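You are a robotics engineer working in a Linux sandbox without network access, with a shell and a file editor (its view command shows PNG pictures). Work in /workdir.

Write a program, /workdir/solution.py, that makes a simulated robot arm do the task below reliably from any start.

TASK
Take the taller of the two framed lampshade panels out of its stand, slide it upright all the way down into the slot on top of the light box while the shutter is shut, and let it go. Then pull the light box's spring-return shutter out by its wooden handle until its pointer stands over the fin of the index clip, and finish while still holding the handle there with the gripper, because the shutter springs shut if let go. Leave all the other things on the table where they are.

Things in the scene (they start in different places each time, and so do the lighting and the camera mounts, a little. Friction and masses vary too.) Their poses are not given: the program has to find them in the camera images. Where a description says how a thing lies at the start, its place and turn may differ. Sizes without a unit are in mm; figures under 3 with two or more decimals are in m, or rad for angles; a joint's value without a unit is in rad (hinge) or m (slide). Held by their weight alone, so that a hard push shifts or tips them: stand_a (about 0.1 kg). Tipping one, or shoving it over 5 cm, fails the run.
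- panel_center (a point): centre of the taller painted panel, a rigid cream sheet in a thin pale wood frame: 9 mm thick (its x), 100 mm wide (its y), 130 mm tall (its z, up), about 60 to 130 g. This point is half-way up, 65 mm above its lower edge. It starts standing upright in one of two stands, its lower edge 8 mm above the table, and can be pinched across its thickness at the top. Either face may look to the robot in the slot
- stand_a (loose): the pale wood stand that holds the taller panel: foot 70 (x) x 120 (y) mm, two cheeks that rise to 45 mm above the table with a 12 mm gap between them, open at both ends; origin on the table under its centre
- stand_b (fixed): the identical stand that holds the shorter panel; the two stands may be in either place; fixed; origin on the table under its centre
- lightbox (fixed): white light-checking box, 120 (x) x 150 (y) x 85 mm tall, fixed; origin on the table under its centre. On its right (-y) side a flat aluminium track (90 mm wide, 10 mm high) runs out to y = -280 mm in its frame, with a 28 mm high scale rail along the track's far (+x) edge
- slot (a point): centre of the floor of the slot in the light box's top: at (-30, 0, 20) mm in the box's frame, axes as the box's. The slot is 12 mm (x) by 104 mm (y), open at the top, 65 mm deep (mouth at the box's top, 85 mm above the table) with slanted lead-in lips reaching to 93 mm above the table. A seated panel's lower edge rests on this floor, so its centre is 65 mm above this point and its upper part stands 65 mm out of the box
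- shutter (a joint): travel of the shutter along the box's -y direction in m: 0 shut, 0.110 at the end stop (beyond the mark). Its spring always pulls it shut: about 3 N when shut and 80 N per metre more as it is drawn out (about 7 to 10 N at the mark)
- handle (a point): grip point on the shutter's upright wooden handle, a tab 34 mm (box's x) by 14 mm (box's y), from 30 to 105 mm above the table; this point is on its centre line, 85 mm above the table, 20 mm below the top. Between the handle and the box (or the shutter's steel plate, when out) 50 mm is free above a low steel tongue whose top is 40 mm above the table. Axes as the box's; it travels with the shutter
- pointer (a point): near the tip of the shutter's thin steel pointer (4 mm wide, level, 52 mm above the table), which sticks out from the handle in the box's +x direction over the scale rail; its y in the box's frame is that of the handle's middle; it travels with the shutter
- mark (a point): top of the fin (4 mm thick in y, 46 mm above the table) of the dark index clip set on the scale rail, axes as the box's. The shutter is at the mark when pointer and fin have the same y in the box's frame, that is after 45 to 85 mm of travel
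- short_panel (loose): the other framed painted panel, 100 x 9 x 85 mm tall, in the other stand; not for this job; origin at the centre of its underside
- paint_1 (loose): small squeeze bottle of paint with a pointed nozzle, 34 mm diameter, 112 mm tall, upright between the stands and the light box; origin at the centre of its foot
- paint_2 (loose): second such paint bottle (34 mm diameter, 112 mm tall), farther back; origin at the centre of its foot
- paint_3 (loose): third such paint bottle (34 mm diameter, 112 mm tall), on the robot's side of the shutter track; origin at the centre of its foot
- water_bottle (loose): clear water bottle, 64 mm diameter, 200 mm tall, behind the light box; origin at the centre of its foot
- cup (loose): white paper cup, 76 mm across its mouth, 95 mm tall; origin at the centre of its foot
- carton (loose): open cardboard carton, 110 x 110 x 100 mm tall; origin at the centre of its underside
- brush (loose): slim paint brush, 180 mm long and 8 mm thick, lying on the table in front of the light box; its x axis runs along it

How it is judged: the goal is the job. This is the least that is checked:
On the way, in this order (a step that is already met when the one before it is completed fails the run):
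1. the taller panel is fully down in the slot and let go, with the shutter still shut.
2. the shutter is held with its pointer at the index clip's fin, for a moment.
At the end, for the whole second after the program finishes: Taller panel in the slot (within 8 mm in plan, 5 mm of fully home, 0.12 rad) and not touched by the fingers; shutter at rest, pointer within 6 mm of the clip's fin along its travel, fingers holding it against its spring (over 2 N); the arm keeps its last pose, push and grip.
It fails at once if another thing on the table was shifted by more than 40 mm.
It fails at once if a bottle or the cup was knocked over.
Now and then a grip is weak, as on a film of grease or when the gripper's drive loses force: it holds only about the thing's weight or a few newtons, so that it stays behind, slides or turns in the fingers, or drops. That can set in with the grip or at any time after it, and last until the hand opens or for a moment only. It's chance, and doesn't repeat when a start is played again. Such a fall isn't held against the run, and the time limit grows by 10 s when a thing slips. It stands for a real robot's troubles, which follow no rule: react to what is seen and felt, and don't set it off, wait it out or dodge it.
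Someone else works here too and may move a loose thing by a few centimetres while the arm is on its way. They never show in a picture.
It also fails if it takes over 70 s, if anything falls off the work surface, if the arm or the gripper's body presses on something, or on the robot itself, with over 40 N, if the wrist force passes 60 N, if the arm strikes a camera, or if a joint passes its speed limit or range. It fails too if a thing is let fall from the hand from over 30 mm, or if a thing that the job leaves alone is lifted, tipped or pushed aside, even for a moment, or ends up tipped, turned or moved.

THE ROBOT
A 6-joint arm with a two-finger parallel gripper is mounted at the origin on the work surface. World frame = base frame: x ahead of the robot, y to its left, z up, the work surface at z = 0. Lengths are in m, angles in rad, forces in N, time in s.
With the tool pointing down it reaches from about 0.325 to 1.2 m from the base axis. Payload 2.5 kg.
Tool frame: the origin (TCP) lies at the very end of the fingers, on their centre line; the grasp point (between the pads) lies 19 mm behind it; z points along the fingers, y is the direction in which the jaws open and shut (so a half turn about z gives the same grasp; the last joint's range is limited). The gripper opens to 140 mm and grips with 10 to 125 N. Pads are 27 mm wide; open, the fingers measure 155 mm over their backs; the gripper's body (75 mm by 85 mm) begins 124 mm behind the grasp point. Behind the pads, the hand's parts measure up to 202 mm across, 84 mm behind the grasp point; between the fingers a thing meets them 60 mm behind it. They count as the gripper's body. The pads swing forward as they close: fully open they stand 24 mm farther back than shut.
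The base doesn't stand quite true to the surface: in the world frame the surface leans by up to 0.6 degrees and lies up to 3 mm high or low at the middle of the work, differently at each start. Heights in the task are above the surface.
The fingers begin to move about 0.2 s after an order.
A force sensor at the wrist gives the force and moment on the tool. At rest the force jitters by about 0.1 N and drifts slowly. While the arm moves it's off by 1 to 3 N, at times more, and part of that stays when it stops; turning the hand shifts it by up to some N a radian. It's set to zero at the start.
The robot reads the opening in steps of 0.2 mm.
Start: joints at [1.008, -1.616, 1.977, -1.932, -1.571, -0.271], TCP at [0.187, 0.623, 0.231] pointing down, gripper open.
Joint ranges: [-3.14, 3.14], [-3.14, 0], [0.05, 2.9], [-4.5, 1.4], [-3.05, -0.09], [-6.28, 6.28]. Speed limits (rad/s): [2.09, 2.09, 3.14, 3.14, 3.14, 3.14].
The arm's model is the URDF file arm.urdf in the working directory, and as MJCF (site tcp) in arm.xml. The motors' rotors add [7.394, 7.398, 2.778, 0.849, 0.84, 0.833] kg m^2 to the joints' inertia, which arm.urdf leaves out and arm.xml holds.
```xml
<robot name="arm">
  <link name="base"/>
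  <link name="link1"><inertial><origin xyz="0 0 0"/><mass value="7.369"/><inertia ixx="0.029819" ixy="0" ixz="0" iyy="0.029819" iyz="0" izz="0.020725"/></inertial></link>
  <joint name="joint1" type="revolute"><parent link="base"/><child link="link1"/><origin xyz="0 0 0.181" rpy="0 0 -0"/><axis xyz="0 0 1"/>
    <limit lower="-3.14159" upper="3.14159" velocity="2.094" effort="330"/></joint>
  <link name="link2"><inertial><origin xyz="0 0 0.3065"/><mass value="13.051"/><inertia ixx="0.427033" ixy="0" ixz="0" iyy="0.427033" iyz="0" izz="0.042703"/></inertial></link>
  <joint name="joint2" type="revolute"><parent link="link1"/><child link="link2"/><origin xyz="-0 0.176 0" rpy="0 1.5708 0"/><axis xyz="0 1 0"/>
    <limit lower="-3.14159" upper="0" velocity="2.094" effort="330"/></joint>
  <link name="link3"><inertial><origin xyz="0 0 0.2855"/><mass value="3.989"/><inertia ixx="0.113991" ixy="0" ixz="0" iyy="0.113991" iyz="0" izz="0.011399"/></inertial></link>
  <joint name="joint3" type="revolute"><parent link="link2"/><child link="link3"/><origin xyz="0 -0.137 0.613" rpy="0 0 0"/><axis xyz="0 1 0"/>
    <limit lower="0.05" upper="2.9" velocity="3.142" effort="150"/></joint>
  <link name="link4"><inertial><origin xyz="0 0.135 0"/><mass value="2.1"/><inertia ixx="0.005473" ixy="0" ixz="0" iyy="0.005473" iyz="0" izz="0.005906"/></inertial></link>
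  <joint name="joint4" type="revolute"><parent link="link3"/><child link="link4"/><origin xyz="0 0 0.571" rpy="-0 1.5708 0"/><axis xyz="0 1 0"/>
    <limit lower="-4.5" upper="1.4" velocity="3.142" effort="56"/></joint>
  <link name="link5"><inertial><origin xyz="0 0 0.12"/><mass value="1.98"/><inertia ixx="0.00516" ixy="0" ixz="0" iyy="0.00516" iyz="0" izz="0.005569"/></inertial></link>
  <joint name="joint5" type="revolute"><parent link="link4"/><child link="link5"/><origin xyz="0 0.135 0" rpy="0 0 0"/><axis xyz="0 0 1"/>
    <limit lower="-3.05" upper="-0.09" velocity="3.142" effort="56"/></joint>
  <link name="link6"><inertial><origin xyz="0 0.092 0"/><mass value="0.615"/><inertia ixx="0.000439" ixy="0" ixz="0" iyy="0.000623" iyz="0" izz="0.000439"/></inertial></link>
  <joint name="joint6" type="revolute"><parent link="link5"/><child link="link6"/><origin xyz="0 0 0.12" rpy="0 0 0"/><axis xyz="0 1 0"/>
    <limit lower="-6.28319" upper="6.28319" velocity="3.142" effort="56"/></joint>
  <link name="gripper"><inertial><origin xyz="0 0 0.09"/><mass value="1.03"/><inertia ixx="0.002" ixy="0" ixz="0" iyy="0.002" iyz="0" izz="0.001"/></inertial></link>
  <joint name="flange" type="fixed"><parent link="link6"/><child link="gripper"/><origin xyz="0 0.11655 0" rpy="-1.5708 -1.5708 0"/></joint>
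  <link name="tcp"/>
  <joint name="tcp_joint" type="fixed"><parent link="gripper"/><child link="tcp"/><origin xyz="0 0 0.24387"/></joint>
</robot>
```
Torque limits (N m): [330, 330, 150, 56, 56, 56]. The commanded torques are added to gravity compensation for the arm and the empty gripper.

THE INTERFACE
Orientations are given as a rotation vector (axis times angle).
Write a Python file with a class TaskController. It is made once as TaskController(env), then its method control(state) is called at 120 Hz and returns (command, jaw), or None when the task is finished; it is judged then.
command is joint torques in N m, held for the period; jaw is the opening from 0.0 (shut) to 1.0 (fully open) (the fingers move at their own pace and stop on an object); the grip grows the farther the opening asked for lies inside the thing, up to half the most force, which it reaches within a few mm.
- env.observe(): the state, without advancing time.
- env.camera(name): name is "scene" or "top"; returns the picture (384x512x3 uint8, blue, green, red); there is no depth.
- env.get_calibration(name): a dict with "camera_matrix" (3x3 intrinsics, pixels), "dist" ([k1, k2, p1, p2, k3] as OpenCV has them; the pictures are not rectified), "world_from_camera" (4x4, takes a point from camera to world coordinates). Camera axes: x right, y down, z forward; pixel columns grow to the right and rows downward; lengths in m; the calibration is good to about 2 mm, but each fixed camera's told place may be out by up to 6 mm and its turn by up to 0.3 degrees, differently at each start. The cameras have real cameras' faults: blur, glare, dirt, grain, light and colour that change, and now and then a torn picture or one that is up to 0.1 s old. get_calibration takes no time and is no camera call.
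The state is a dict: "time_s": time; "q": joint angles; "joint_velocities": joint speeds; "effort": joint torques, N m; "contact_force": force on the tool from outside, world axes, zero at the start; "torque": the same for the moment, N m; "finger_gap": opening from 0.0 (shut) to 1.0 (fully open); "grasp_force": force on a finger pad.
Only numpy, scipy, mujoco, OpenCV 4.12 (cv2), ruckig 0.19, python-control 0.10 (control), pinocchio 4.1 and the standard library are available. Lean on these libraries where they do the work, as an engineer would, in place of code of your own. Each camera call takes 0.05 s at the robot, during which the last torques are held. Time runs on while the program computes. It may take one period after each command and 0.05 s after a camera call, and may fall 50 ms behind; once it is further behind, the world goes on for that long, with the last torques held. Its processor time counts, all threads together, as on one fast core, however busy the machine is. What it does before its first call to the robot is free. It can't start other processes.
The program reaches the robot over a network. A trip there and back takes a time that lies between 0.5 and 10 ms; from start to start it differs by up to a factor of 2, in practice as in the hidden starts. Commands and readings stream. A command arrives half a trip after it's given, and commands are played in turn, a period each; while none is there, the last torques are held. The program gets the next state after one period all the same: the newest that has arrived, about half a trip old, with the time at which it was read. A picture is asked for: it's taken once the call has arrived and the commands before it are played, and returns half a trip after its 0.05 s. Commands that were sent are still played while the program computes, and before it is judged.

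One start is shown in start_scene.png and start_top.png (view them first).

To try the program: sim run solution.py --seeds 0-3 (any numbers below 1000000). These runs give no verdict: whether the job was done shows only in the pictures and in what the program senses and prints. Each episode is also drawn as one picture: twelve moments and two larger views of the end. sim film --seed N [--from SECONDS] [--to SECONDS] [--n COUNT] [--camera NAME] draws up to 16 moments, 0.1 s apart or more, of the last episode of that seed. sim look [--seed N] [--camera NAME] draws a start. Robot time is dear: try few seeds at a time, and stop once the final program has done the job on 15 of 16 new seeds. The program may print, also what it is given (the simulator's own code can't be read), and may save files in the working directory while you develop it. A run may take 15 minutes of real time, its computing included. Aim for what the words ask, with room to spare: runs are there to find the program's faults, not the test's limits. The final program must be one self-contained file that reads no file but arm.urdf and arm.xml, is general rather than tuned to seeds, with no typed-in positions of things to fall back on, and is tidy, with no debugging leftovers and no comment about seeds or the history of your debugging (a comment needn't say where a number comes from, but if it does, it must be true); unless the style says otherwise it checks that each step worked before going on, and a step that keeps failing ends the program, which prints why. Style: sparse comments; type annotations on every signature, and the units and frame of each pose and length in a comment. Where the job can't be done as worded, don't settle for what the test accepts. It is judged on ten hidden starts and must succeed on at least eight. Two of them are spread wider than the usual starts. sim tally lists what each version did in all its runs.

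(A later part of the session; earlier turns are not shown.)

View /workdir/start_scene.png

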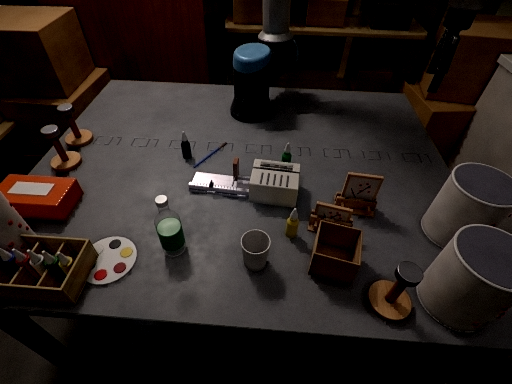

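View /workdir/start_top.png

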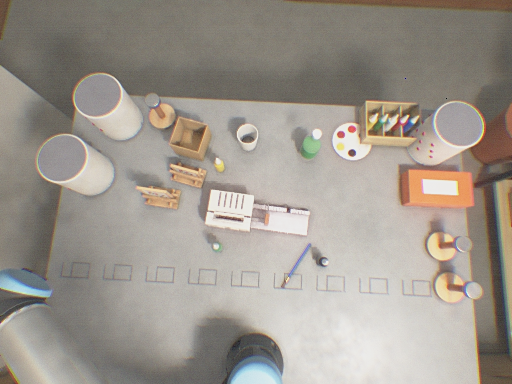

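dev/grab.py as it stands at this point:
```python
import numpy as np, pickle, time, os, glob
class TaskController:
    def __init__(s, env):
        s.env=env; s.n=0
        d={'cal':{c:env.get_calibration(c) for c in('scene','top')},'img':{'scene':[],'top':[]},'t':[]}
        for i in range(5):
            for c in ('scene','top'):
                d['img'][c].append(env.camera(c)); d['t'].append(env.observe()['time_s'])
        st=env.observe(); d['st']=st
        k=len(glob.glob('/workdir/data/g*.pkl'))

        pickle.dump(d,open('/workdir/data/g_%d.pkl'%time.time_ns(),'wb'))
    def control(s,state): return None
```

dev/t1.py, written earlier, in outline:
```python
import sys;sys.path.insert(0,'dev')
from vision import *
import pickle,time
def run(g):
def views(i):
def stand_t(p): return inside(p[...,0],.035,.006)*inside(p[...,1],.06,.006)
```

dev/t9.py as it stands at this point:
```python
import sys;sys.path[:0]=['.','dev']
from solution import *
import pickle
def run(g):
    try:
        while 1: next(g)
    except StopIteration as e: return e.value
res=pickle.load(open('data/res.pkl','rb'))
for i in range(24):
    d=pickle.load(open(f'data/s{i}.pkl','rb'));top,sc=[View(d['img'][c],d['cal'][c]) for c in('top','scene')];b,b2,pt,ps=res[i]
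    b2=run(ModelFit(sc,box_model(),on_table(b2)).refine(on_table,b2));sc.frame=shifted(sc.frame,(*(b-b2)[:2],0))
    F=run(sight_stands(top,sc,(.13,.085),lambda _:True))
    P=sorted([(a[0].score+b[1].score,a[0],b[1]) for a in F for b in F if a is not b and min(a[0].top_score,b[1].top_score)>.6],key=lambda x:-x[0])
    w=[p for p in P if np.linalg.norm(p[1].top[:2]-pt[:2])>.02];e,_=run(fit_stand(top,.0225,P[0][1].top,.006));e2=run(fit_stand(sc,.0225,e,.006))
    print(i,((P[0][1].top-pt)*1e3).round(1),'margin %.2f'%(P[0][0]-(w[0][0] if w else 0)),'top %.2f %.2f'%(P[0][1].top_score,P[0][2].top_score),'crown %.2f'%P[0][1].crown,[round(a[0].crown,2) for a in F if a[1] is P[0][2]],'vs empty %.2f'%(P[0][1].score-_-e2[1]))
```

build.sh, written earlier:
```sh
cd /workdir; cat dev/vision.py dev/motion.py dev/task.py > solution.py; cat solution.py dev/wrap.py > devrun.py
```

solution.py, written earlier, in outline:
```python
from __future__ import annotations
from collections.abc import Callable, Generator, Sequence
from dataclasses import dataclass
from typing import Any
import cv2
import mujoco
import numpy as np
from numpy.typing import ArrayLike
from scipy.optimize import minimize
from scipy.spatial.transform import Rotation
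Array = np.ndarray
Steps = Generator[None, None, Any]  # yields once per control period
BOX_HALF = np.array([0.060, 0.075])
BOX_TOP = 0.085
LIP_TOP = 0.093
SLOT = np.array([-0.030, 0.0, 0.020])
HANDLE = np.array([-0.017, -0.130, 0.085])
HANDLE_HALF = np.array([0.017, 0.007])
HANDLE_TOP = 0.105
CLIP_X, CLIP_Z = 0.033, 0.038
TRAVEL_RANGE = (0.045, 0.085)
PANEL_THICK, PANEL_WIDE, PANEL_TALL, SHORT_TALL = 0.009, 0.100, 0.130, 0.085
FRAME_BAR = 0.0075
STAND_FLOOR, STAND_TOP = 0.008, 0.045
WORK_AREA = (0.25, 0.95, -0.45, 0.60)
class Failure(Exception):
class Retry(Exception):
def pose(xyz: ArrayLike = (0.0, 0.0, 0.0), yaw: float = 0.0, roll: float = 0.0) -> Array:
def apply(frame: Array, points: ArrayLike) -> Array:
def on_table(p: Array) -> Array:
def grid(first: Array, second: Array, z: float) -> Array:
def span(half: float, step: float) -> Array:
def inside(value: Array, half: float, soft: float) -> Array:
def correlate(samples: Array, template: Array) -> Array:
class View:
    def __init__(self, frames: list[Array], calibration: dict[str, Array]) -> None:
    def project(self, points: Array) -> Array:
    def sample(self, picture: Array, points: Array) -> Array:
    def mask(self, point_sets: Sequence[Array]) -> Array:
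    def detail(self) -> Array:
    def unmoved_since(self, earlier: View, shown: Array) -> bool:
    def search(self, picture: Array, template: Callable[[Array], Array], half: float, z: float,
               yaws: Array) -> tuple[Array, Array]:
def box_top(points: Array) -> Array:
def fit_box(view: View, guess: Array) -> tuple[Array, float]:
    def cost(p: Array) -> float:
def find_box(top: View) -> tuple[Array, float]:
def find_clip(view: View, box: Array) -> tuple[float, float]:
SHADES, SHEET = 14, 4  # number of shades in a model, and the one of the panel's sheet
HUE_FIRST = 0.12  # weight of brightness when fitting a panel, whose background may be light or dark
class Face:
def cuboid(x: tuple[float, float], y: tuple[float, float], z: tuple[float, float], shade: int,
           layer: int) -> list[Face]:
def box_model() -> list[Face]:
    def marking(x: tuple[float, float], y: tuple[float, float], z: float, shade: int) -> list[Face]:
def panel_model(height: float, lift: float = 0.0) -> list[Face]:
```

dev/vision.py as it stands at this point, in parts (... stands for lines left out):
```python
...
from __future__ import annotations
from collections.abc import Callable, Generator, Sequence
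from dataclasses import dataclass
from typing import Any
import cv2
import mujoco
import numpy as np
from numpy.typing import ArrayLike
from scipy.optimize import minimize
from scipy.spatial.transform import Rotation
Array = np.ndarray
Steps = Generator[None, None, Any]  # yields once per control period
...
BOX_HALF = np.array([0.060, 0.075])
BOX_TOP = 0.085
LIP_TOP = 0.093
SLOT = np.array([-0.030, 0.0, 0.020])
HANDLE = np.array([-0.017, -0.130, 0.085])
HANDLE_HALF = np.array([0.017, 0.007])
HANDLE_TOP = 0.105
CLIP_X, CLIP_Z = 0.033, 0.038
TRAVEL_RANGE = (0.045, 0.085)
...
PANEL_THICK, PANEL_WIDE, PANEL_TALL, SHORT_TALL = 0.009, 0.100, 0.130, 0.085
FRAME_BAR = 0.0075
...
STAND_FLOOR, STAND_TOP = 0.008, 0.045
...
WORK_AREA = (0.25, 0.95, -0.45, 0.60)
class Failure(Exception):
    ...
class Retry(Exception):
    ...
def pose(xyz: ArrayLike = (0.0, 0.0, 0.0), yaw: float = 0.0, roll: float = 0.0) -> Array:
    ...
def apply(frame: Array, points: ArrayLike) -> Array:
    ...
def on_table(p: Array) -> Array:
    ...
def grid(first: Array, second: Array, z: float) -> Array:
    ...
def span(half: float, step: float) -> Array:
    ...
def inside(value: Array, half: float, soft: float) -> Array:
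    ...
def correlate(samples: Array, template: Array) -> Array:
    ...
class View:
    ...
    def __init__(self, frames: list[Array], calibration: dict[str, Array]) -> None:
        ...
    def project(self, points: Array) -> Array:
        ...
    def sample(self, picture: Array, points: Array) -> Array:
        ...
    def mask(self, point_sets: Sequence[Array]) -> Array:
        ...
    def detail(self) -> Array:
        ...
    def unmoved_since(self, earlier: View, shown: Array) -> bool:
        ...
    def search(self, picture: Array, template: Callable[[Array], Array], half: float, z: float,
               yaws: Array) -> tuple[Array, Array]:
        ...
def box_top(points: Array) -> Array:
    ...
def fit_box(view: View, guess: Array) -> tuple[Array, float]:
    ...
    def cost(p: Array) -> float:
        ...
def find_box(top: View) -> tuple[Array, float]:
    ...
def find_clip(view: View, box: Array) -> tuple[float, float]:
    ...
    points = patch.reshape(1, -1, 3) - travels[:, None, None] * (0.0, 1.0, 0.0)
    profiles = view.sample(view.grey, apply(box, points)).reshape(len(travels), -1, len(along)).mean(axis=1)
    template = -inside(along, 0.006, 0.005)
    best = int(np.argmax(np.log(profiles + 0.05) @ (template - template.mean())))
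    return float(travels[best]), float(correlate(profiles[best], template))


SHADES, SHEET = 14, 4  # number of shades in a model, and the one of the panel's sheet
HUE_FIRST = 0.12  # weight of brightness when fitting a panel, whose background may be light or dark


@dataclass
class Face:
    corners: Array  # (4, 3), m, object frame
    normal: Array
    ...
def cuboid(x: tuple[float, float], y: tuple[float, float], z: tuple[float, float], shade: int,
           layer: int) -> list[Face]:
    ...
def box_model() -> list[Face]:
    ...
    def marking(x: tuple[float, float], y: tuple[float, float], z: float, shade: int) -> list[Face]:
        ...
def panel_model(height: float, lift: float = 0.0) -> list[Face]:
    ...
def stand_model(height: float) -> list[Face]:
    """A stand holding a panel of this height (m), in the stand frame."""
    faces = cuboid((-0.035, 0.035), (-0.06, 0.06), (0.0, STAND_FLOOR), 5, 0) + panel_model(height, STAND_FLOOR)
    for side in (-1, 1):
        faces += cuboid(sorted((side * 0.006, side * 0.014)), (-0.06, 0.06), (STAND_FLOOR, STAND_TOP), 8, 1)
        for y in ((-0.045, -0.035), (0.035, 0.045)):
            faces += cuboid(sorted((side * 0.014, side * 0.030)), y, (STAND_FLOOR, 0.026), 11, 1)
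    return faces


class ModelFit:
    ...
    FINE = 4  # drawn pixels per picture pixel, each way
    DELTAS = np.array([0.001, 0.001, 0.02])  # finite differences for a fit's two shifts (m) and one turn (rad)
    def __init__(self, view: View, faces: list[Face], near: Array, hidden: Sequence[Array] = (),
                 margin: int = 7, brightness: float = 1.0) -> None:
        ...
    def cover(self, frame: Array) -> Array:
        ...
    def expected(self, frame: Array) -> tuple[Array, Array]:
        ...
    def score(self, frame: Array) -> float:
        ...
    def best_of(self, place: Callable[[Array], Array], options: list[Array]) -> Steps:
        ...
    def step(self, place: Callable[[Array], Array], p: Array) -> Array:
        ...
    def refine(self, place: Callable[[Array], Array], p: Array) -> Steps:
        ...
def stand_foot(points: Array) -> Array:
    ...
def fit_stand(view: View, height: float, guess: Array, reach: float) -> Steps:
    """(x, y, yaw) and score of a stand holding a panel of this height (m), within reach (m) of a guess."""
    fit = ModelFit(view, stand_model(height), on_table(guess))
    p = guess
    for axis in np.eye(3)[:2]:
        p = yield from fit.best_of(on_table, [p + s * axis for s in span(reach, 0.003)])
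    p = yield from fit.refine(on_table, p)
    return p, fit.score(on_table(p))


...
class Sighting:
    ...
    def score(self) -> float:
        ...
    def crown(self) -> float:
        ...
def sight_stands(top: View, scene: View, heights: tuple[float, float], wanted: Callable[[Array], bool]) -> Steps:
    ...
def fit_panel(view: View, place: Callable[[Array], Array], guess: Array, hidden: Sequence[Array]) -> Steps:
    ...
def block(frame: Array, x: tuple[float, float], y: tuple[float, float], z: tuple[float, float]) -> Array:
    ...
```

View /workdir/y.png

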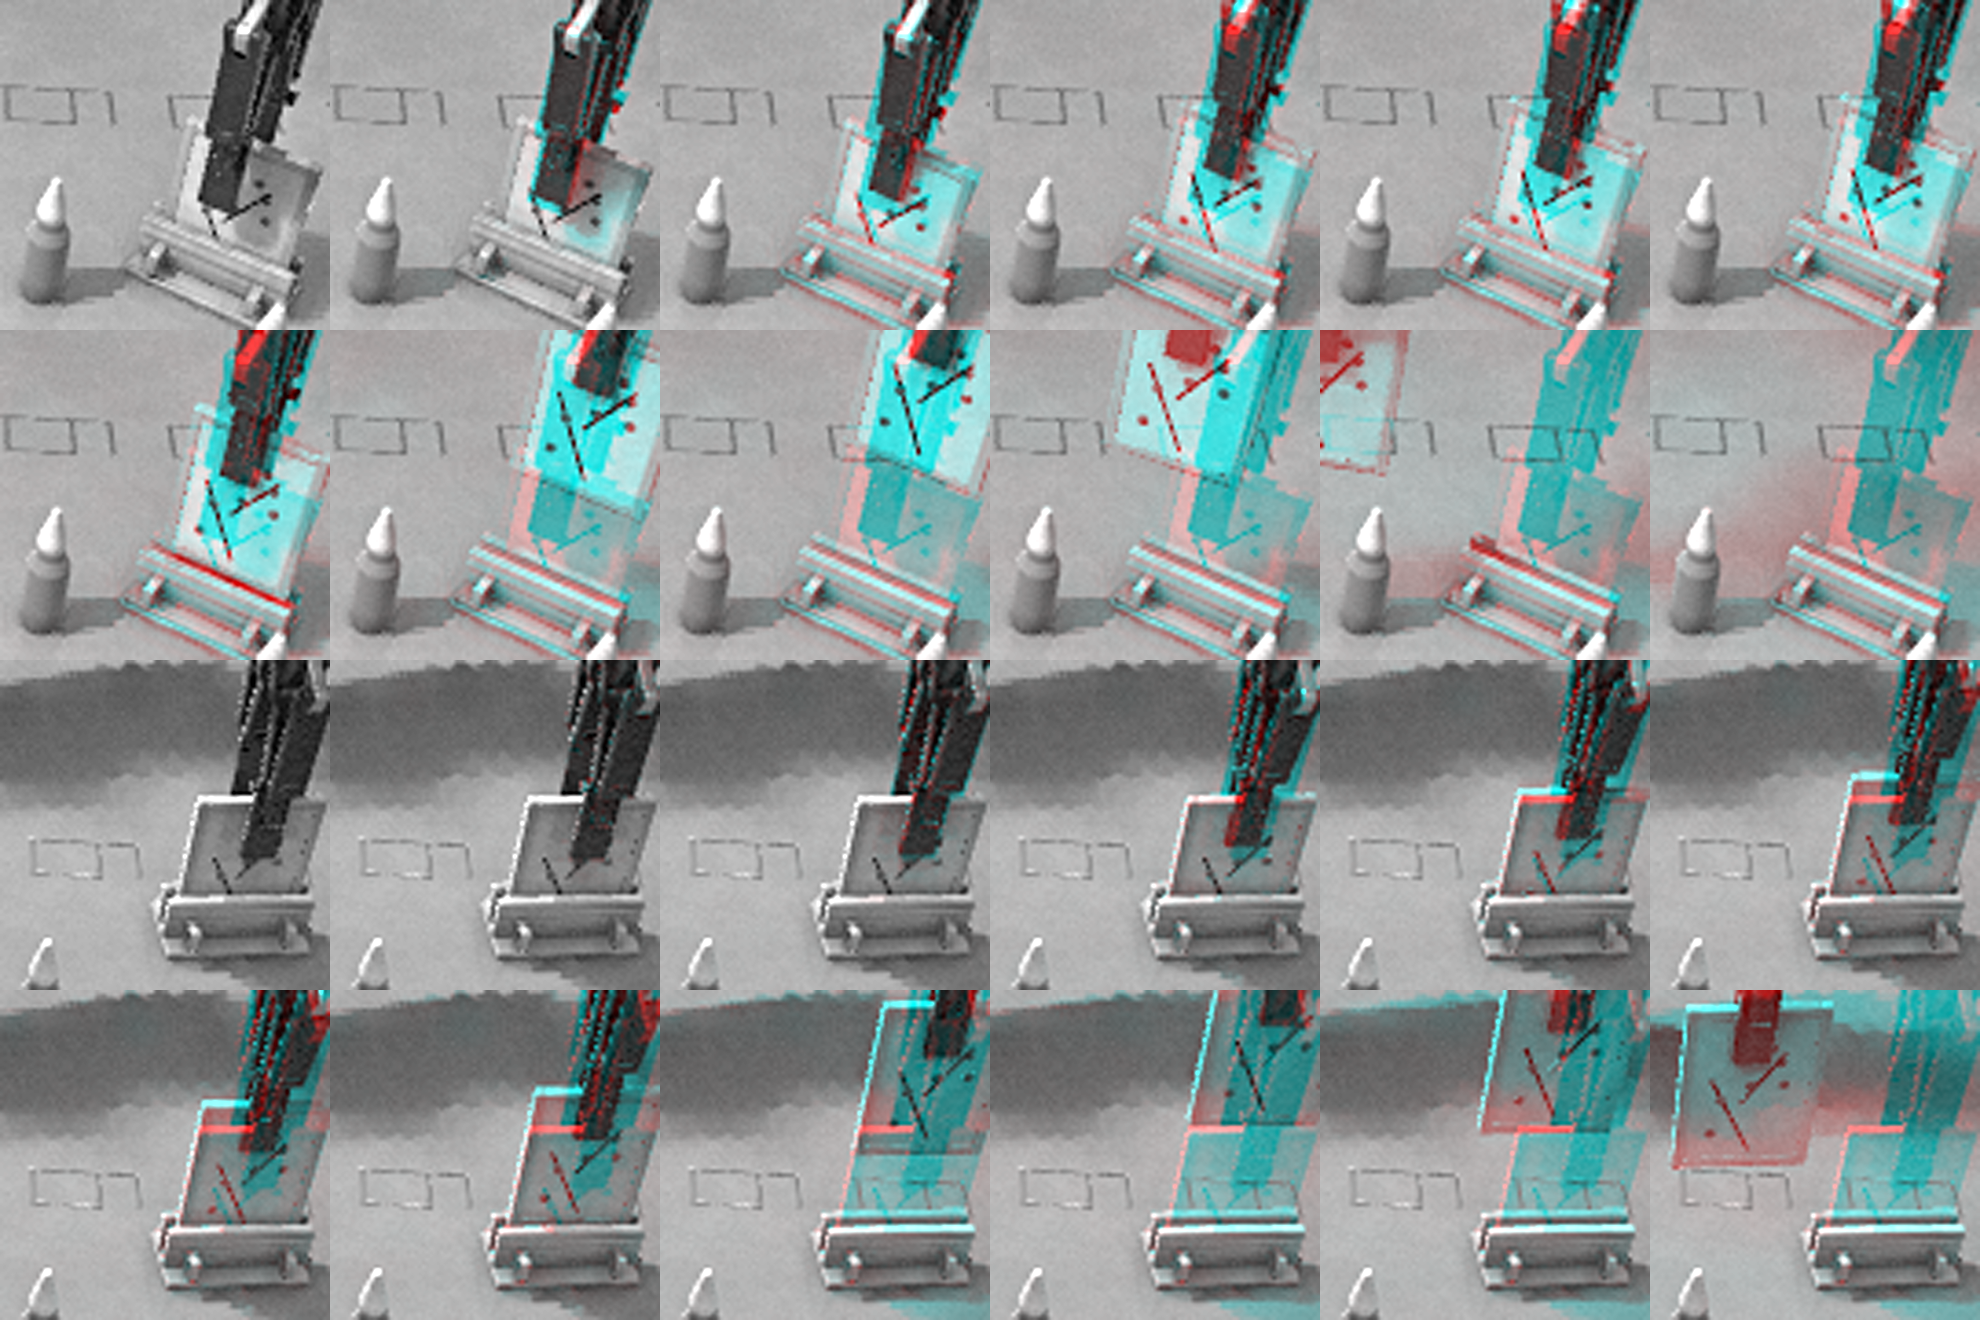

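```bash
cd /workdir; for s in $(seq 2000 2015) $(seq 1000 1007); do sim film --seed $s --from 0 --to 33 --n 2 --camera scene >/dev/null; done; python - <<'E'
import cv2,glob,os,numpy as np
T=[]
for s in [*range(2000,2016),*range(1000,1008)]:
    im=cv2.imread(max(glob.glob(f'pics/part_*_{s}.png'),key=os.path.getmtime),0);a,b=im[140:320,170:470],im[140:320,770:1070]
    hp=lambda x:(128+2.5*(x.astype(np.float32)-cv2.GaussianBlur(x.astype(np.float32),(0,0),3))).clip(0,255).astype(np.uint8)
    a,b=hp(a),hp(b);o=cv2.resize(cv2.merge([b,b,a]),None,fx=1.65,fy=1.65,interpolation=cv2.INTER_CUBIC);cv2.putText(o,str(s),(3,16),0,.6,(0,255,255));T.append(o)
cv2.imwrite('y.png',np.vstack([np.hstack(T[i:i+4]) for i in range(0,24,4)]))
E
```

View /workdir/y.png

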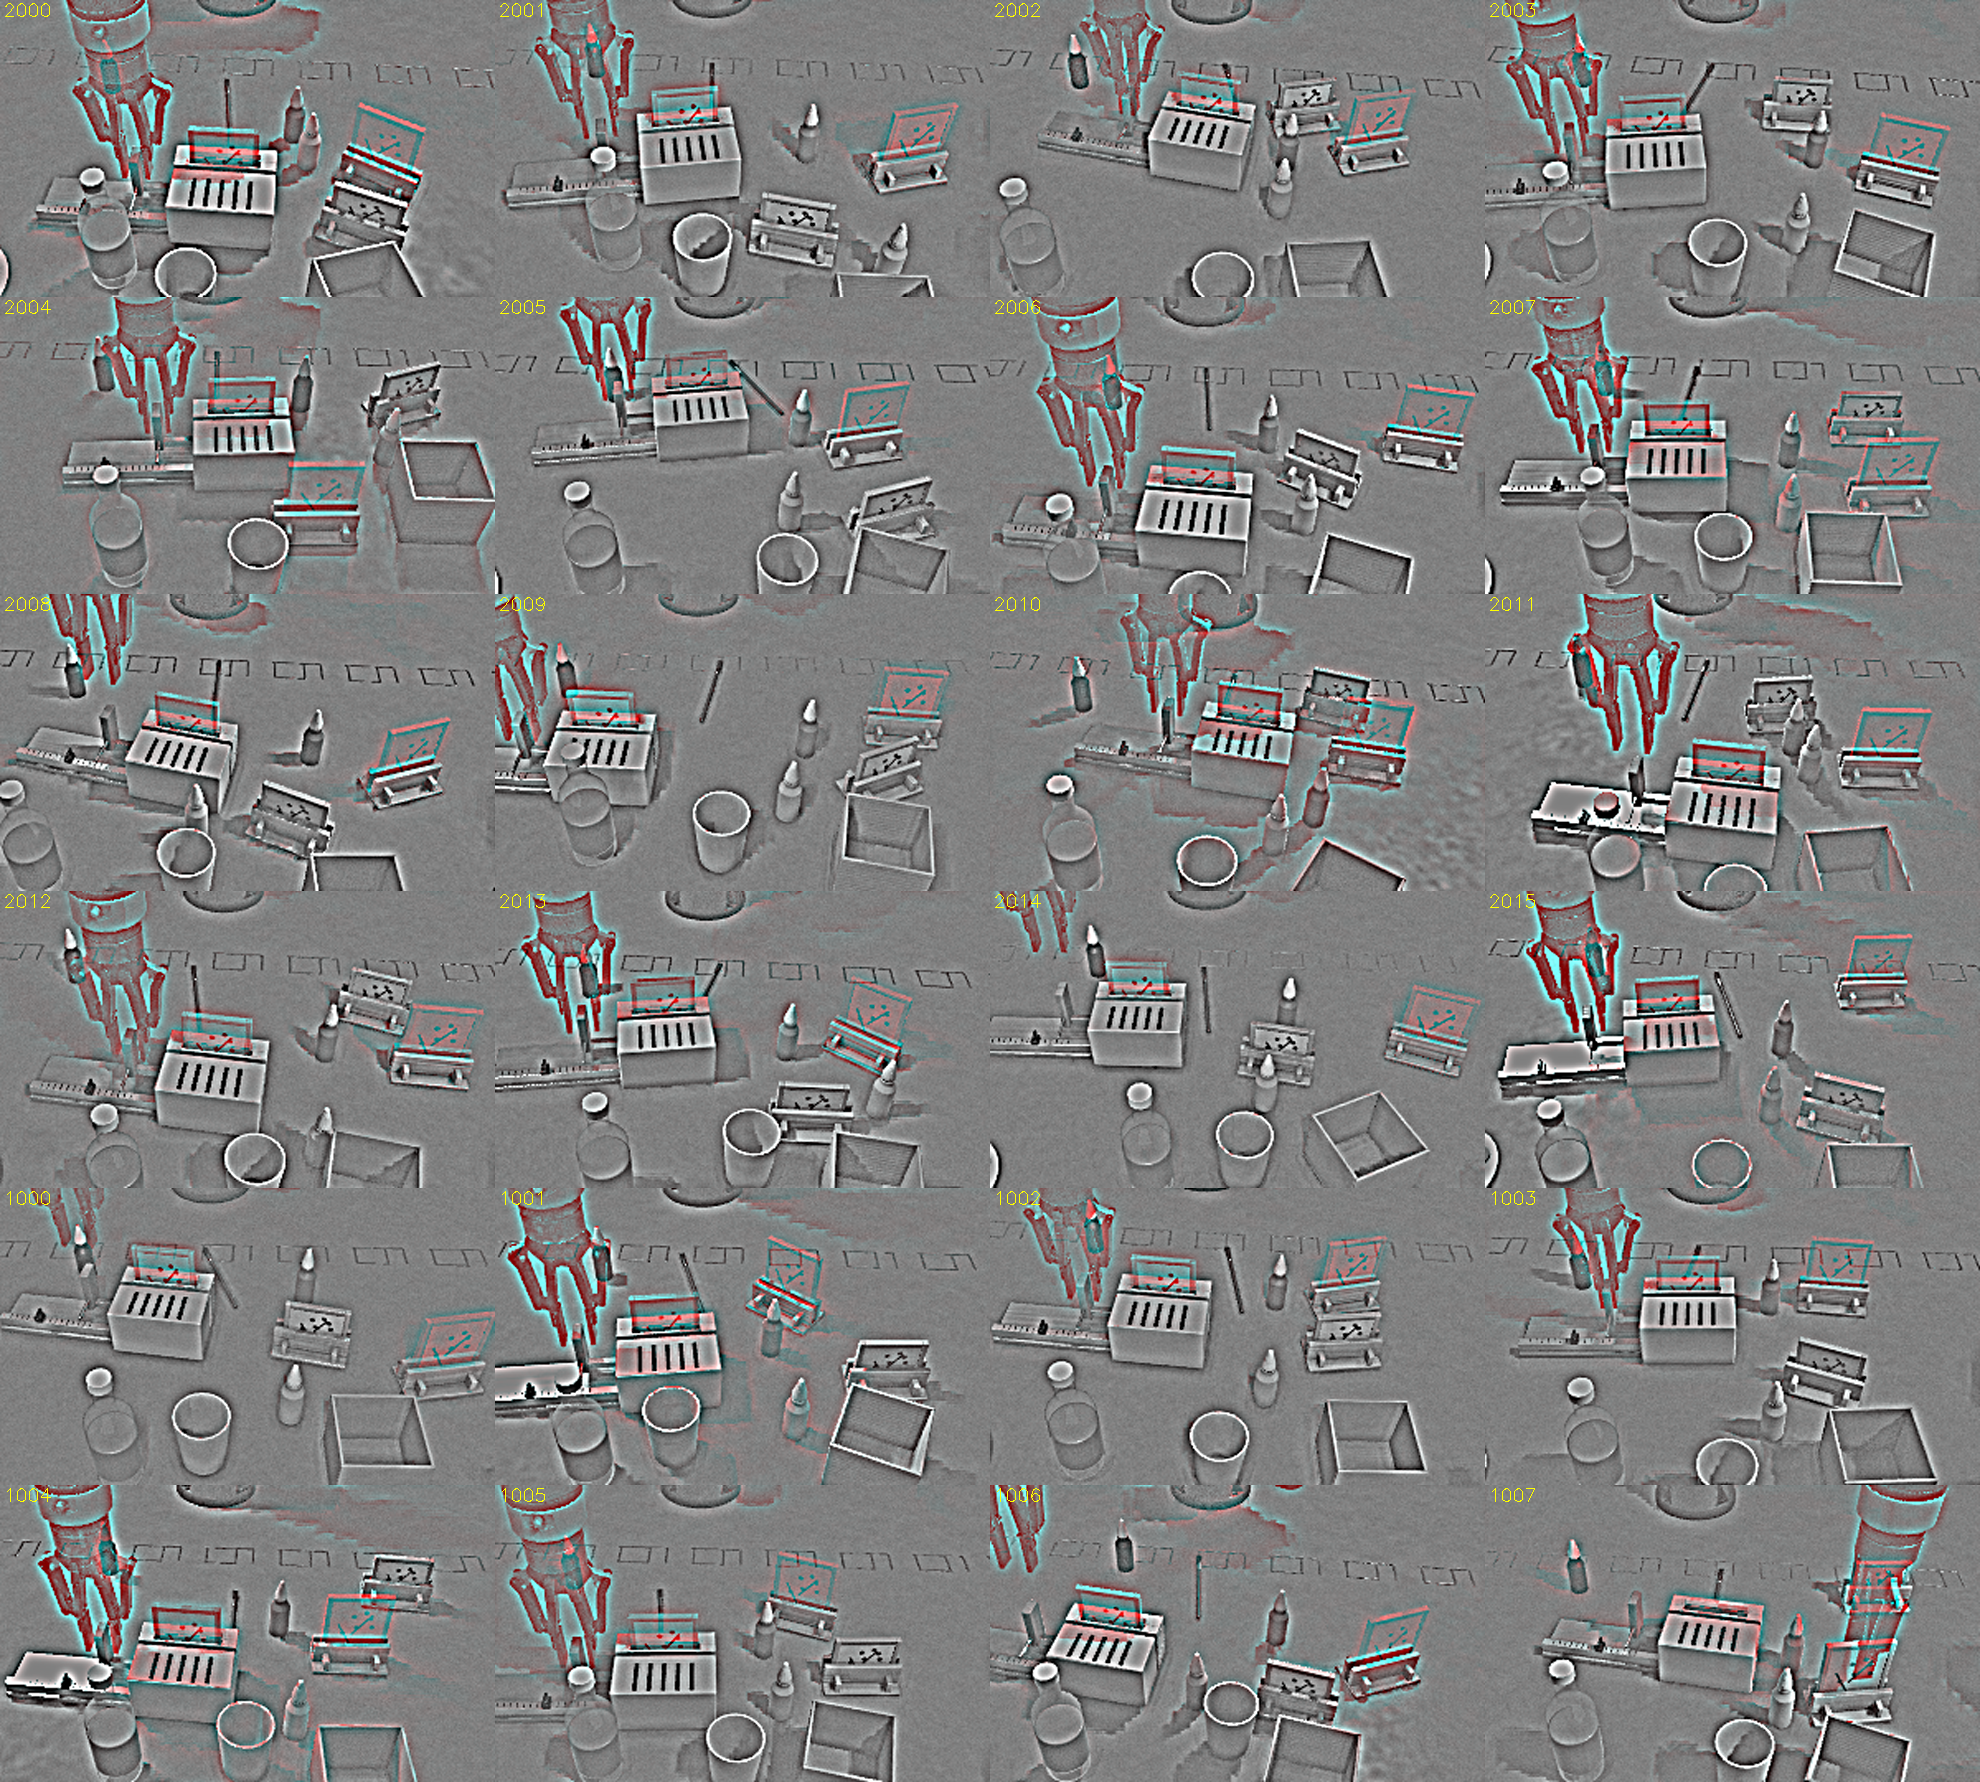

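```bash
cd /workdir; for p in 2013:24 1001:25 2000:26 1005:27; do sim run dev/grab.py --seeds ${p%:*} >/dev/null; mv data/g_*.pkl data/s${p#*:}.pkl; done; cat > dev/t11.py <<'E'
import sys;sys.path[:0]=['.','dev']
from solution import *
import pickle,t1
from t1 import run
np.set_printoptions(precision=1,suppress=True)
ims=[]
for i in map(int,sys.argv[1:]):
    d=pickle.load(open(f'data/s{i}.pkl','rb'));top,sc=[View(d['img'][c],d['cal'][c]) for c in('top','scene')]
    b,_=find_box(top);b2=fit_box(sc,b)[0];b,b2=[run(ModelFit(v,box_model(),on_table(p)).refine(on_table,p)) for v,p in((top,b),(sc,b2))];sc.frame=shifted(sc.frame,(*(b-b2)[:2],0))
    F=run(sight_stands(top,sc,(.13,.085),lambda _:True))
    a,o=max([(a[0],b[1]) for a in F for b in F if a is not b and min(a[0].top_score,b[1].top_score)>.6],key=lambda p:p[0].score+p[1].score+p[0].crown/2)
    R=pose(yaw=a.top[2])[:3,:3];alt=[]
    for br in(1,.4,.12):
        f=ModelFit(top,stand_model(.13),on_table(a.top),brightness=br);alt.append([((run(f.refine(on_table,a.top+R[:,0]*s))-a.top)@R)[0]*1e3 for s in(-.004,0,.004)])
    print(i,'yaw %.2f'%a.top[2],'score %.2f'%a.top_score,'scene-top',(a.scene-a.top)@R*1e3,'other',(o.scene-o.top)@R*1e3,*np.array(alt))
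    ims+=[t1.draw(top,stand_model(.13),on_table(a.top)),t1.draw(top,stand_model(.13)[5:6],on_table(a.top)),t1.draw(sc,stand_model(.13),on_table(a.scene))]
cv2.imwrite('y.png',cv2.resize(np.vstack([np.hstack(ims[k:k+3]) for k in range(0,12,3)]),None,fx=1.6,fy=1.6))
E
OMP_NUM_THREADS=1 python dev/t11.py 24 25 26 27 $(seq 0 23)
```

View /workdir/y.png

```text
24 yaw -0.56 score 0.84 scene-top [-3.3  5.8 14.6] other [-0.2  3.8  4.9] [1.7 3.5 3.1] [-2.2 -1.7 -1.3] [-3.7 -3.6 -3.7]
25 yaw -0.62 score 0.82 scene-top [-7.1 -4.4 -2.7] other [-2.6 -1.3 14.7] [0.  0.3 2.2] [-3.1 -3.  -2.6] [-4.5 -4.7 -4.6]
26 yaw -0.47 score 0.86 scene-top [  5.2   0.2 -22.8] other [  3.7  -0.2 -30.7] [-0.2  0.   0.9] [0.6 0.7 0.8] [1.2 1.2 1.4]
27 yaw -0.30 score 0.71 scene-top [  0.7  -2.1 -20.1] other [-2.3  2.3  7.6] [-1.3 -0.3  1.7] [-0.6  0.1  1.6] [1.  1.2 2. ]
0 yaw 0.18 score 0.93 scene-top [-3.9 -3.9 -9.9] other [ 1.7  0.6 55.5] [-0.1  0.   0.1] [-1.4 -1.2 -1.2] [-1.9 -1.8 -1.8]
1 yaw 0.21 score 0.77 scene-top [-2.5  5.8 -0.7] other [-1.9  3.4  1.8] [-0. -0.  0.] [0.2 0.3 0.3] [0.4 0.4 0.4]
2 yaw 0.30 score 0.87 scene-top [-5.5  1.  11.1] other [-9.9 -2.6 12.9] [-0.1 -0.1  0. ] [0.1 0.1 0.2] [0.6 0.6 0.6]
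3 yaw 0.13 score 0.92 scene-top [ -6.4   7.3 -12.4] other [ 0.3  4.8 -3.7] [-0.6  0.   0.2] [-1.2 -1.  -1. ] [-1.5 -1.5 -1.5]
4 yaw 0.31 score 0.93 scene-top [-3.3  1.7 21.8] other [-5.   4.1 22.8] [-0.1  0.   0. ] [0.  0.1 0.1] [0.4 0.4 0.4]
5 yaw 0.12 score 0.90 scene-top [ -1.1   2.2 -31.6] other [-3.5  2.4 -6.5] [-0.1  0.   1.8] [-0.2  0.   0.3] [-0.1 -0.   0. ]
6 yaw -0.29 score 0.94 scene-top [ 1.  -0.6 10.8] other [ 1.9 -1.   3.8] [-0.  0. -0.] [0.5 0.5 0.5] [0.8 0.8 0.8]
7 yaw -0.20 score 0.86 scene-top [ 2.4 -0.6  7. ] other [  1.4   0.2 -22.2] [-0.5 -0.1  5.6] [2.4 2.9 3.5] [3.1 3.1 3.4]
8 yaw 0.00 score 0.85 scene-top [-1.4 -1.9 11. ] other [ 1.  -0.7 16.4] [-0.2 -0.   0.3] [-0.1 -0.  -0. ] [-0.1 -0.   0. ]
9 yaw -0.21 score 0.92 scene-top [ -0.2   3.3 -13.1] other [ -2.    2.9 -10.3] [-0.  -0.   1.5] [-0.  -0.   0.2] [-0.1 -0.   0. ]
10 yaw 0.29 score 0.86 scene-top [ 1.6 -3.9 21.4] other [0.7 0.3 8.1] [-0.1 -0.   0.2] [0.2 0.2 0.2] [0.4 0.4 0.4]
11 yaw 0.27 score 0.94 scene-top [-1.9  2.2 10.6] other [-0.4 -0.1 50.9] [-0.2 -0.   0. ] [0.6 0.6 0.7] [0.8 0.9 1. ]
12 yaw 0.21 score 0.92 scene-top [ 1.9 -1.9  7.4] other [  4.5   3.4 -44.5] [-0. -0.  0.] [0.4 0.4 0.5] [0.7 0.7 0.8]
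13 yaw -0.15 score 0.86 scene-top [ 0.3 -3.1 17.7] other [ 0.1 -1.4  3.7] [-0.1  0.  -0. ] [0.1 0.1 0.2] [0.4 0.4 0.5]
14 yaw 0.13 score 0.85 scene-top [ 0.   0.1 16.4] other [4.5 0.9 2.7] [0. 0. 0.] [0.2 0.2 0.3] [0.7 0.7 0.9]
15 yaw 0.34 score 0.89 scene-top [-1.1  1.2 15.7] other [-2.7  0.9  4.1] [-0. -0.  0.] [0.  0.  0.1] [0.1 0.2 0.2]
16 yaw -0.07 score 0.90 scene-top [ 1.9 -2.   4.6] other [ 1.1 -3.3  9.4] [-0.1  0.   0.1] [-0.1  0.   0.1] [0.  0.1 0.2]
17 yaw 0.01 score 0.95 scene-top [-3.7  1.6 14.9] other [-3.2 -1.6 36.4] [0.  0.  0.1] [0.2 0.2 0.4] [0.6 0.7 0.7]
18 yaw -0.05 score 0.91 scene-top [-1.4  2.2  7.1] other [-1.5  2.1 10.9] [-0. -0.  0.] [-0.  0.  0.] [-0.3 -0.  -0. ]
19 yaw -0.24 score 0.91 scene-top [-2.5 -0.1  7. ] other [  1.1   2.1 -18. ] [-0.1  0.1  0.1] [-0.6 -0.4 -0.4] [-0.8 -0.7 -0.7]
20 yaw -0.11 score 0.89 scene-top [-0.2 -0.4  5.2] other [-1.4  1.8 -2.1] [-0.1 -0.  -0.1] [-0.5 -0.4 -0.3] [-1.1 -1.1 -1. ]
21 yaw -0.04 score 0.87 scene-top [  7.6  -0.3 -18.3] other [  6.6   1.9 -16.1] [0.1 0.1 4.1] [0.4 0.5 2.4] [0.8 0.8 1.1]
22 yaw -0.02 score 0.88 scene-top [ 1.3 -1.4  2.3] other [  1.7  -2.  -11.5] [-0. -0. -0.] [0.2 0.2 0.3] [1.  1.  1.1]
23 yaw -0.08 score 0.92 scene-top [  1.7   1.8 -13.6] other [ -0.5  -3.8 154.6] [-0.1  0.   0.2] [-0.2 -0.1  0. ] [-0.2 -0.2 -0.2]
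```

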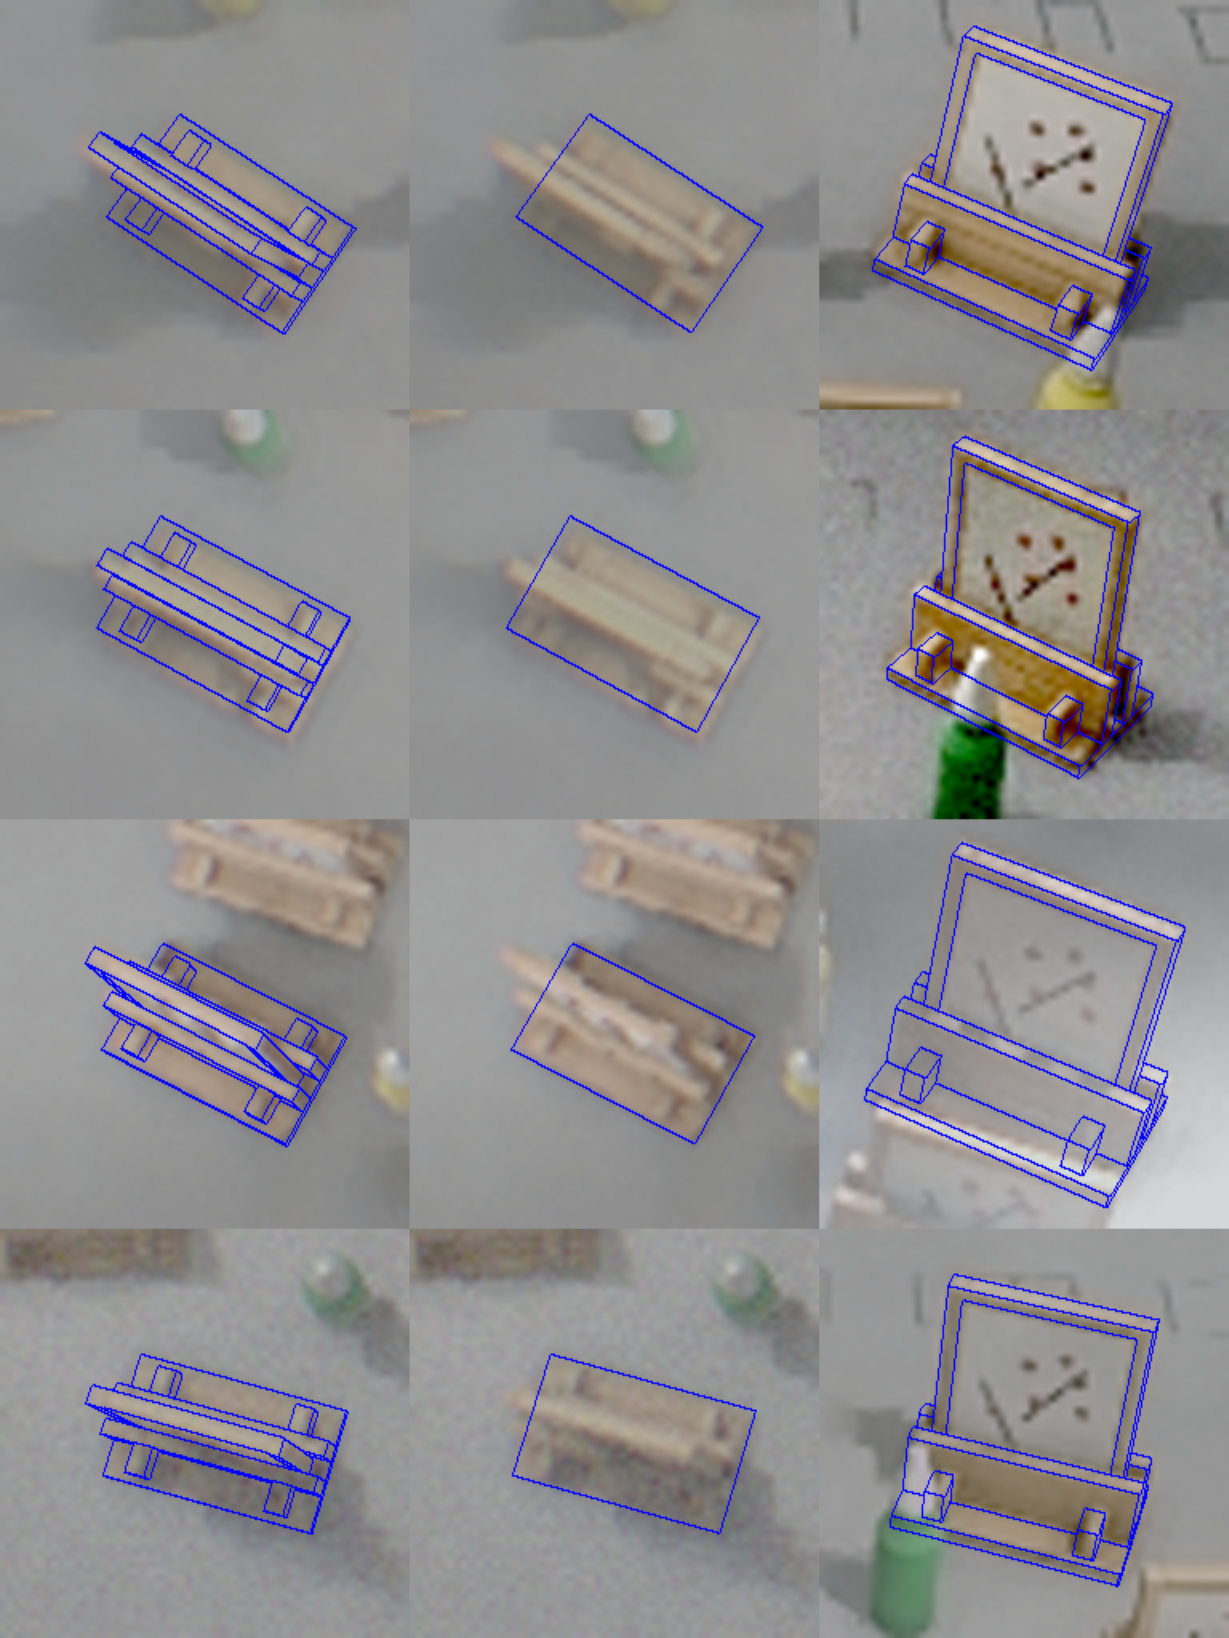

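```bash
cd /workdir; python - <<'E'
s=open('dev/vision.py').read()
s=s.replace("SHADES, SHEET = 14, 4","SHADES, SHEET = 17, 4").replace("when fitting a panel, whose background may be light or dark","when fitting wooden things, which stand among shadows and clutter")
s=s.replace("""    faces = cuboid((-0.035, 0.035), (-0.06, 0.06), (0.0, STAND_FLOOR), 5, 0) + panel_model(height, STAND_FLOOR)
    for side in (-1, 1):
""","""    faces = panel_model(height, STAND_FLOOR)
    for side, foot_shade in ((-1, 5), (1, 14)):  # one half of the foot often lies in the panel's shadow
        faces += cuboid(sorted((0.0, side * 0.035)), (-0.06, 0.06), (0.0, STAND_FLOOR), foot_shade, 0)
""").replace("ModelFit(view, stand_model(height), on_table(guess))","ModelFit(view, stand_model(height), on_table(guess), brightness=HUE_FIRST)")
open('dev/vision.py','w').write(s)
E
sh dev/build.sh; sed -i 's/range(24)/range(24)/' dev/t9.py; export OMP_NUM_THREADS=1; python dev/t9.py > o9.txt & python dev/t11.py 24 25 26 27 $(seq 0 23); wait; cat o9.txt
```

```text
24 yaw -0.56 score 0.86 scene-top [0.5 4.1 8.8] other [-0.9  2.7  6.3] [-3.4  3.   4. ] [-1.   0.4  1.2] [-0.2 -0.1  0.2]
25 yaw -0.63 score 0.90 scene-top [-2.7 -1.1 -5.6] other [-2.3 -3.4 11.7] [-10.8   4.2   6.3] [1.7 1.6 1.8] [0.3 0.1 0.2]
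26 yaw -0.50 score 0.90 scene-top [ 4.4  0.  20.7] other [ 3.2 -0.4 -4.1] [-1.7 -1.2  1. ] [-0.8 -0.7 -0.6] [-0.2  0.1  0.1]
27 yaw -0.31 score 0.72 scene-top [ 0.1 -2.6 -7.5] other [-2.   1.4 33.1] [0.  0.7 3.3] [0.  0.4 2. ] [-0.3 -0.   0. ]
0 yaw 0.19 score 0.96 scene-top [-2.5 -3.4  0.1] other [-2.1 -0.4 59. ] [1.4 1.8 1.9] [0.4 0.5 0.7] [-0.   0.   0.1]
1 yaw 0.20 score 0.77 scene-top [-2.6  3.  10.6] other [-2.3  3.3 -5.2] [-0.4 -0.4 -0.4] [-0.1 -0.1 -0.1] [0. 0. 0.]
2 yaw 0.29 score 0.88 scene-top [-6.8  1.4 19.3] other [-10.6  -2.1  18.4] [-0.8 -0.8 -0.7] [-0.6 -0.5 -0.5] [-0.1  0.  -0.1]
3 yaw 0.11 score 0.93 scene-top [-5.2  6.9 12.5] other [-2.   3.5 13.3] [0.5 0.5 1.4] [0.1 0.2 0.4] [-0.1 -0.  -0. ]
4 yaw 0.30 score 0.94 scene-top [-3.9  0.2 32.5] other [-6.7  1.5 32.6] [-0.4 -0.5 -0.4] [-0.3 -0.3 -0.3] [-0.1  0.   0.1]
5 yaw 0.09 score 0.92 scene-top [-1.4 -1.4 17.5] other [-5.   2.9 27.5] [-0.2 -0.  -0.1] [-0.1 -0.  -0. ] [-0.1  0.   0.1]
6 yaw -0.28 score 0.95 scene-top [-1.5 -3.4 10.3] other [ 0.5 -1.1  1.5] [-0.5  0.  -0.5] [-0.2 -0.1 -0. ] [-0.  -0.   0.1]
7 yaw -0.21 score 0.92 scene-top [-1.5 -0.7 17.8] other [ 7.1  0.6 -8.7] [0.9 1.  1.4] [0.5 0.5 0.7] [-0.1  0.   0.2]
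8 yaw 0.01 score 0.84 scene-top [-1.6 -2.3 19.4] other [-0.9 -0.6  2.1] [-0.1 -0.1  0.4] [-0.2 -0.   0.1] [-0.1 -0.   0. ]
9 yaw -0.22 score 0.91 scene-top [-1.4  4.6 12.3] other [-3.   2.6 -0.4] [-0.   0.1  0.1] [-0.  -0.1 -0. ] [-0.1  0.   0.1]
10 yaw 0.29 score 0.89 scene-top [ 0.7 -2.4 13.8] other [ 0.  -0.3  2.3] [-0.4 -0.5 -0.5] [-0.2 -0.2 -0.2] [-0.1 -0.   0. ]
11 yaw 0.26 score 0.95 scene-top [-2.9  1.8 36.5] other [-1.5 -0.7 38.3] [-1.6 -1.  -1.2] [-0.4 -0.3 -0.3] [-0.1 -0.   0.1]
12 yaw 0.20 score 0.92 scene-top [ 1.2 -2.9 25.9] other [  1.9   0.8 -33.9] [-0.8 -0.8 -0.8] [-0.4 -0.4 -0.4] [-0.1 -0.   0. ]
13 yaw -0.14 score 0.86 scene-top [-0.4 -3.4  5.4] other [-0.6 -2.   4.8] [-0.4 -0.3 -0.2] [-0.3 -0.1 -0.1] [-0.1 -0.   0. ]
14 yaw 0.12 score 0.87 scene-top [-0.9  0.9 10. ] other [ 3.4 -1.  30.1] [-0.8 -0.7 -0.7] [-0.6 -0.6 -0.6] [-0.1 -0.   0. ]
15 yaw 0.35 score 0.89 scene-top [-1.6 -1.2 14.2] other [-3.2  0.4 15.6] [-0.1 -0.1 -0.1] [-0. -0.  0.] [-0.1  0.   0.4]
16 yaw -0.08 score 0.91 scene-top [ 1.3 -1.4 13.1] other [ -0.1   0.2 -15.2] [-0.1 -0.   0. ] [-0.1 -0.1  0.1] [-0.  -0.   0.1]
17 yaw 0.01 score 0.96 scene-top [-4.6  0.6 20.9] other [-3.4 -2.4 26.3] [-0.7 -0.7 -0.7] [-0.4 -0.3 -0.3] [-0.1  0.  -0. ]
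18 yaw -0.06 score 0.91 scene-top [-1.3  1.8 23.3] other [-2.7  1.   9.7] [0.2 0.2 0.3] [0.2 0.2 0.2] [-0.2 -0.1 -0. ]
19 yaw -0.23 score 0.92 scene-top [-1.9  0.4  5.5] other [-0.5  0.1 -6.5] [0.6 0.8 1. ] [0.2 0.2 0.4] [-0.  0.  0.]
20 yaw -0.13 score 0.90 scene-top [-1.4  3.2 86.1] other [-3.   4.  15.9] [0.9 0.9 0.9] [0.6 0.6 0.7] [-0.1 -0.   0. ]
21 yaw -0.05 score 0.88 scene-top [ 6.1 -1.5 19.2] other [ 7.8  0.4 -9.2] [-1.  -0.9  1.8] [-0.6 -0.4  0.3] [-0.2 -0.   0.6]
22 yaw -0.03 score 0.90 scene-top [-0.5 -2.9 13.6] other [ 1.8 -0.3  5.5] [-0.9 -0.9 -0.9] [-0.7 -0.7 -0.7] [-0.   0.   0.2]
23 yaw -0.09 score 0.92 scene-top [ 1.2  2.4 -3. ] other [ 0.2  0.4 -7.8] [0.2 0.2 0.3] [0.  0.1 0.2] [-0.1 -0.   0. ]
0 [-1.8  0.1 10. ] margin 0.53 top 0.96 0.96 crown 0.47 [0.09] vs empty 0.53
1 [-0.1  2.7 -3.4] margin 0.97 top 0.77 0.92 crown 0.84 [0.02] vs empty 0.47
2 [ 0.9 -0.1 -2. ] margin 0.45 top 0.88 0.85 crown 0.88 [-0.05] vs empty 0.21
3 [ -1.   -0.3 -12.2] margin 0.63 top 0.93 0.97 crown 0.87 [-0.05] vs empty 0.26
4 [-0.   1.3 -4.1] margin 3.35 top 0.94 0.87 crown 0.85 [-0.03] vs empty 0.18
5 [ -0.9   2.9 -27.8] margin 0.39 top 0.92 0.88 crown 0.84 [0.08] vs empty 0.18
6 [ 1.5  1.9 11.7] margin 0.31 top 0.95 0.95 crown 0.69 [0.1] vs empty 0.28
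7 [ 3.7 -1.  -6.7] margin 0.27 top 0.92 0.90 crown 0.20 [0.03] vs empty 0.17
8 [-0.3  0.9 12.9] margin 0.26 top 0.84 0.91 crown 0.65 [0.04] vs empty 0.18
9 [-0.8 -1.5 -1.9] margin 0.61 top 0.91 0.94 crown 0.89 [0.07] vs empty 0.22
10 [ 0.9 -1.7  5.1] margin 0.59 top 0.89 0.92 crown 0.92 [-0.0] vs empty 0.34
11 [ 0.8  0.7 -8.9] margin 0.34 top 0.95 0.96 crown 0.52 [0.16] vs empty 0.19
12 [ 0.7  1.2 -4.5] margin 0.40 top 0.92 0.91 crown 0.86 [0.01] vs empty 0.25
13 [0.3 0.1 4.8] margin 0.27 top 0.86 0.94 crown 0.83 [0.12] vs empty 0.05
14 [ 0.8 -0.7 -2.7] margin 0.49 top 0.87 0.81 crown 0.65 [-0.04] vs empty 0.40
15 [-0.8  2.1  3.3] margin 0.47 top 0.89 0.91 crown 0.84 [-0.29] vs empty 0.21
16 [-0.  -0.6 -9.5] margin 0.64 top 0.91 0.95 crown 0.89 [-0.26] vs empty 0.16
17 [ 0.7  1.  -4.7] margin 0.54 top 0.96 0.89 crown 0.86 [0.04] vs empty 0.61
18 [-0.3  0.2 -9.7] margin 0.52 top 0.91 0.94 crown 0.89 [-0.01] vs empty 0.10
19 [-0.9 -0.3 -0.4] margin 0.26 top 0.92 0.89 crown 0.40 [-0.0] vs empty 0.14
20 [ -1.1  -1.2 -19.3] margin 0.49 top 0.90 0.87 crown 0.76 [0.06] vs empty 0.26
21 [ 1.1  0.6 -4. ] margin 0.35 top 0.88 0.93 crown 0.78 [-0.08] vs empty 0.17
22 [ 1.   1.2 -8.9] margin 3.33 top 0.90 0.88 crown 0.72 [-0.01] vs empty 0.61
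23 [-0.5 -0.9 -2.5] margin 0.22 top 0.92 0.90 crown 0.35 [-0.01] vs empty 0.05
```

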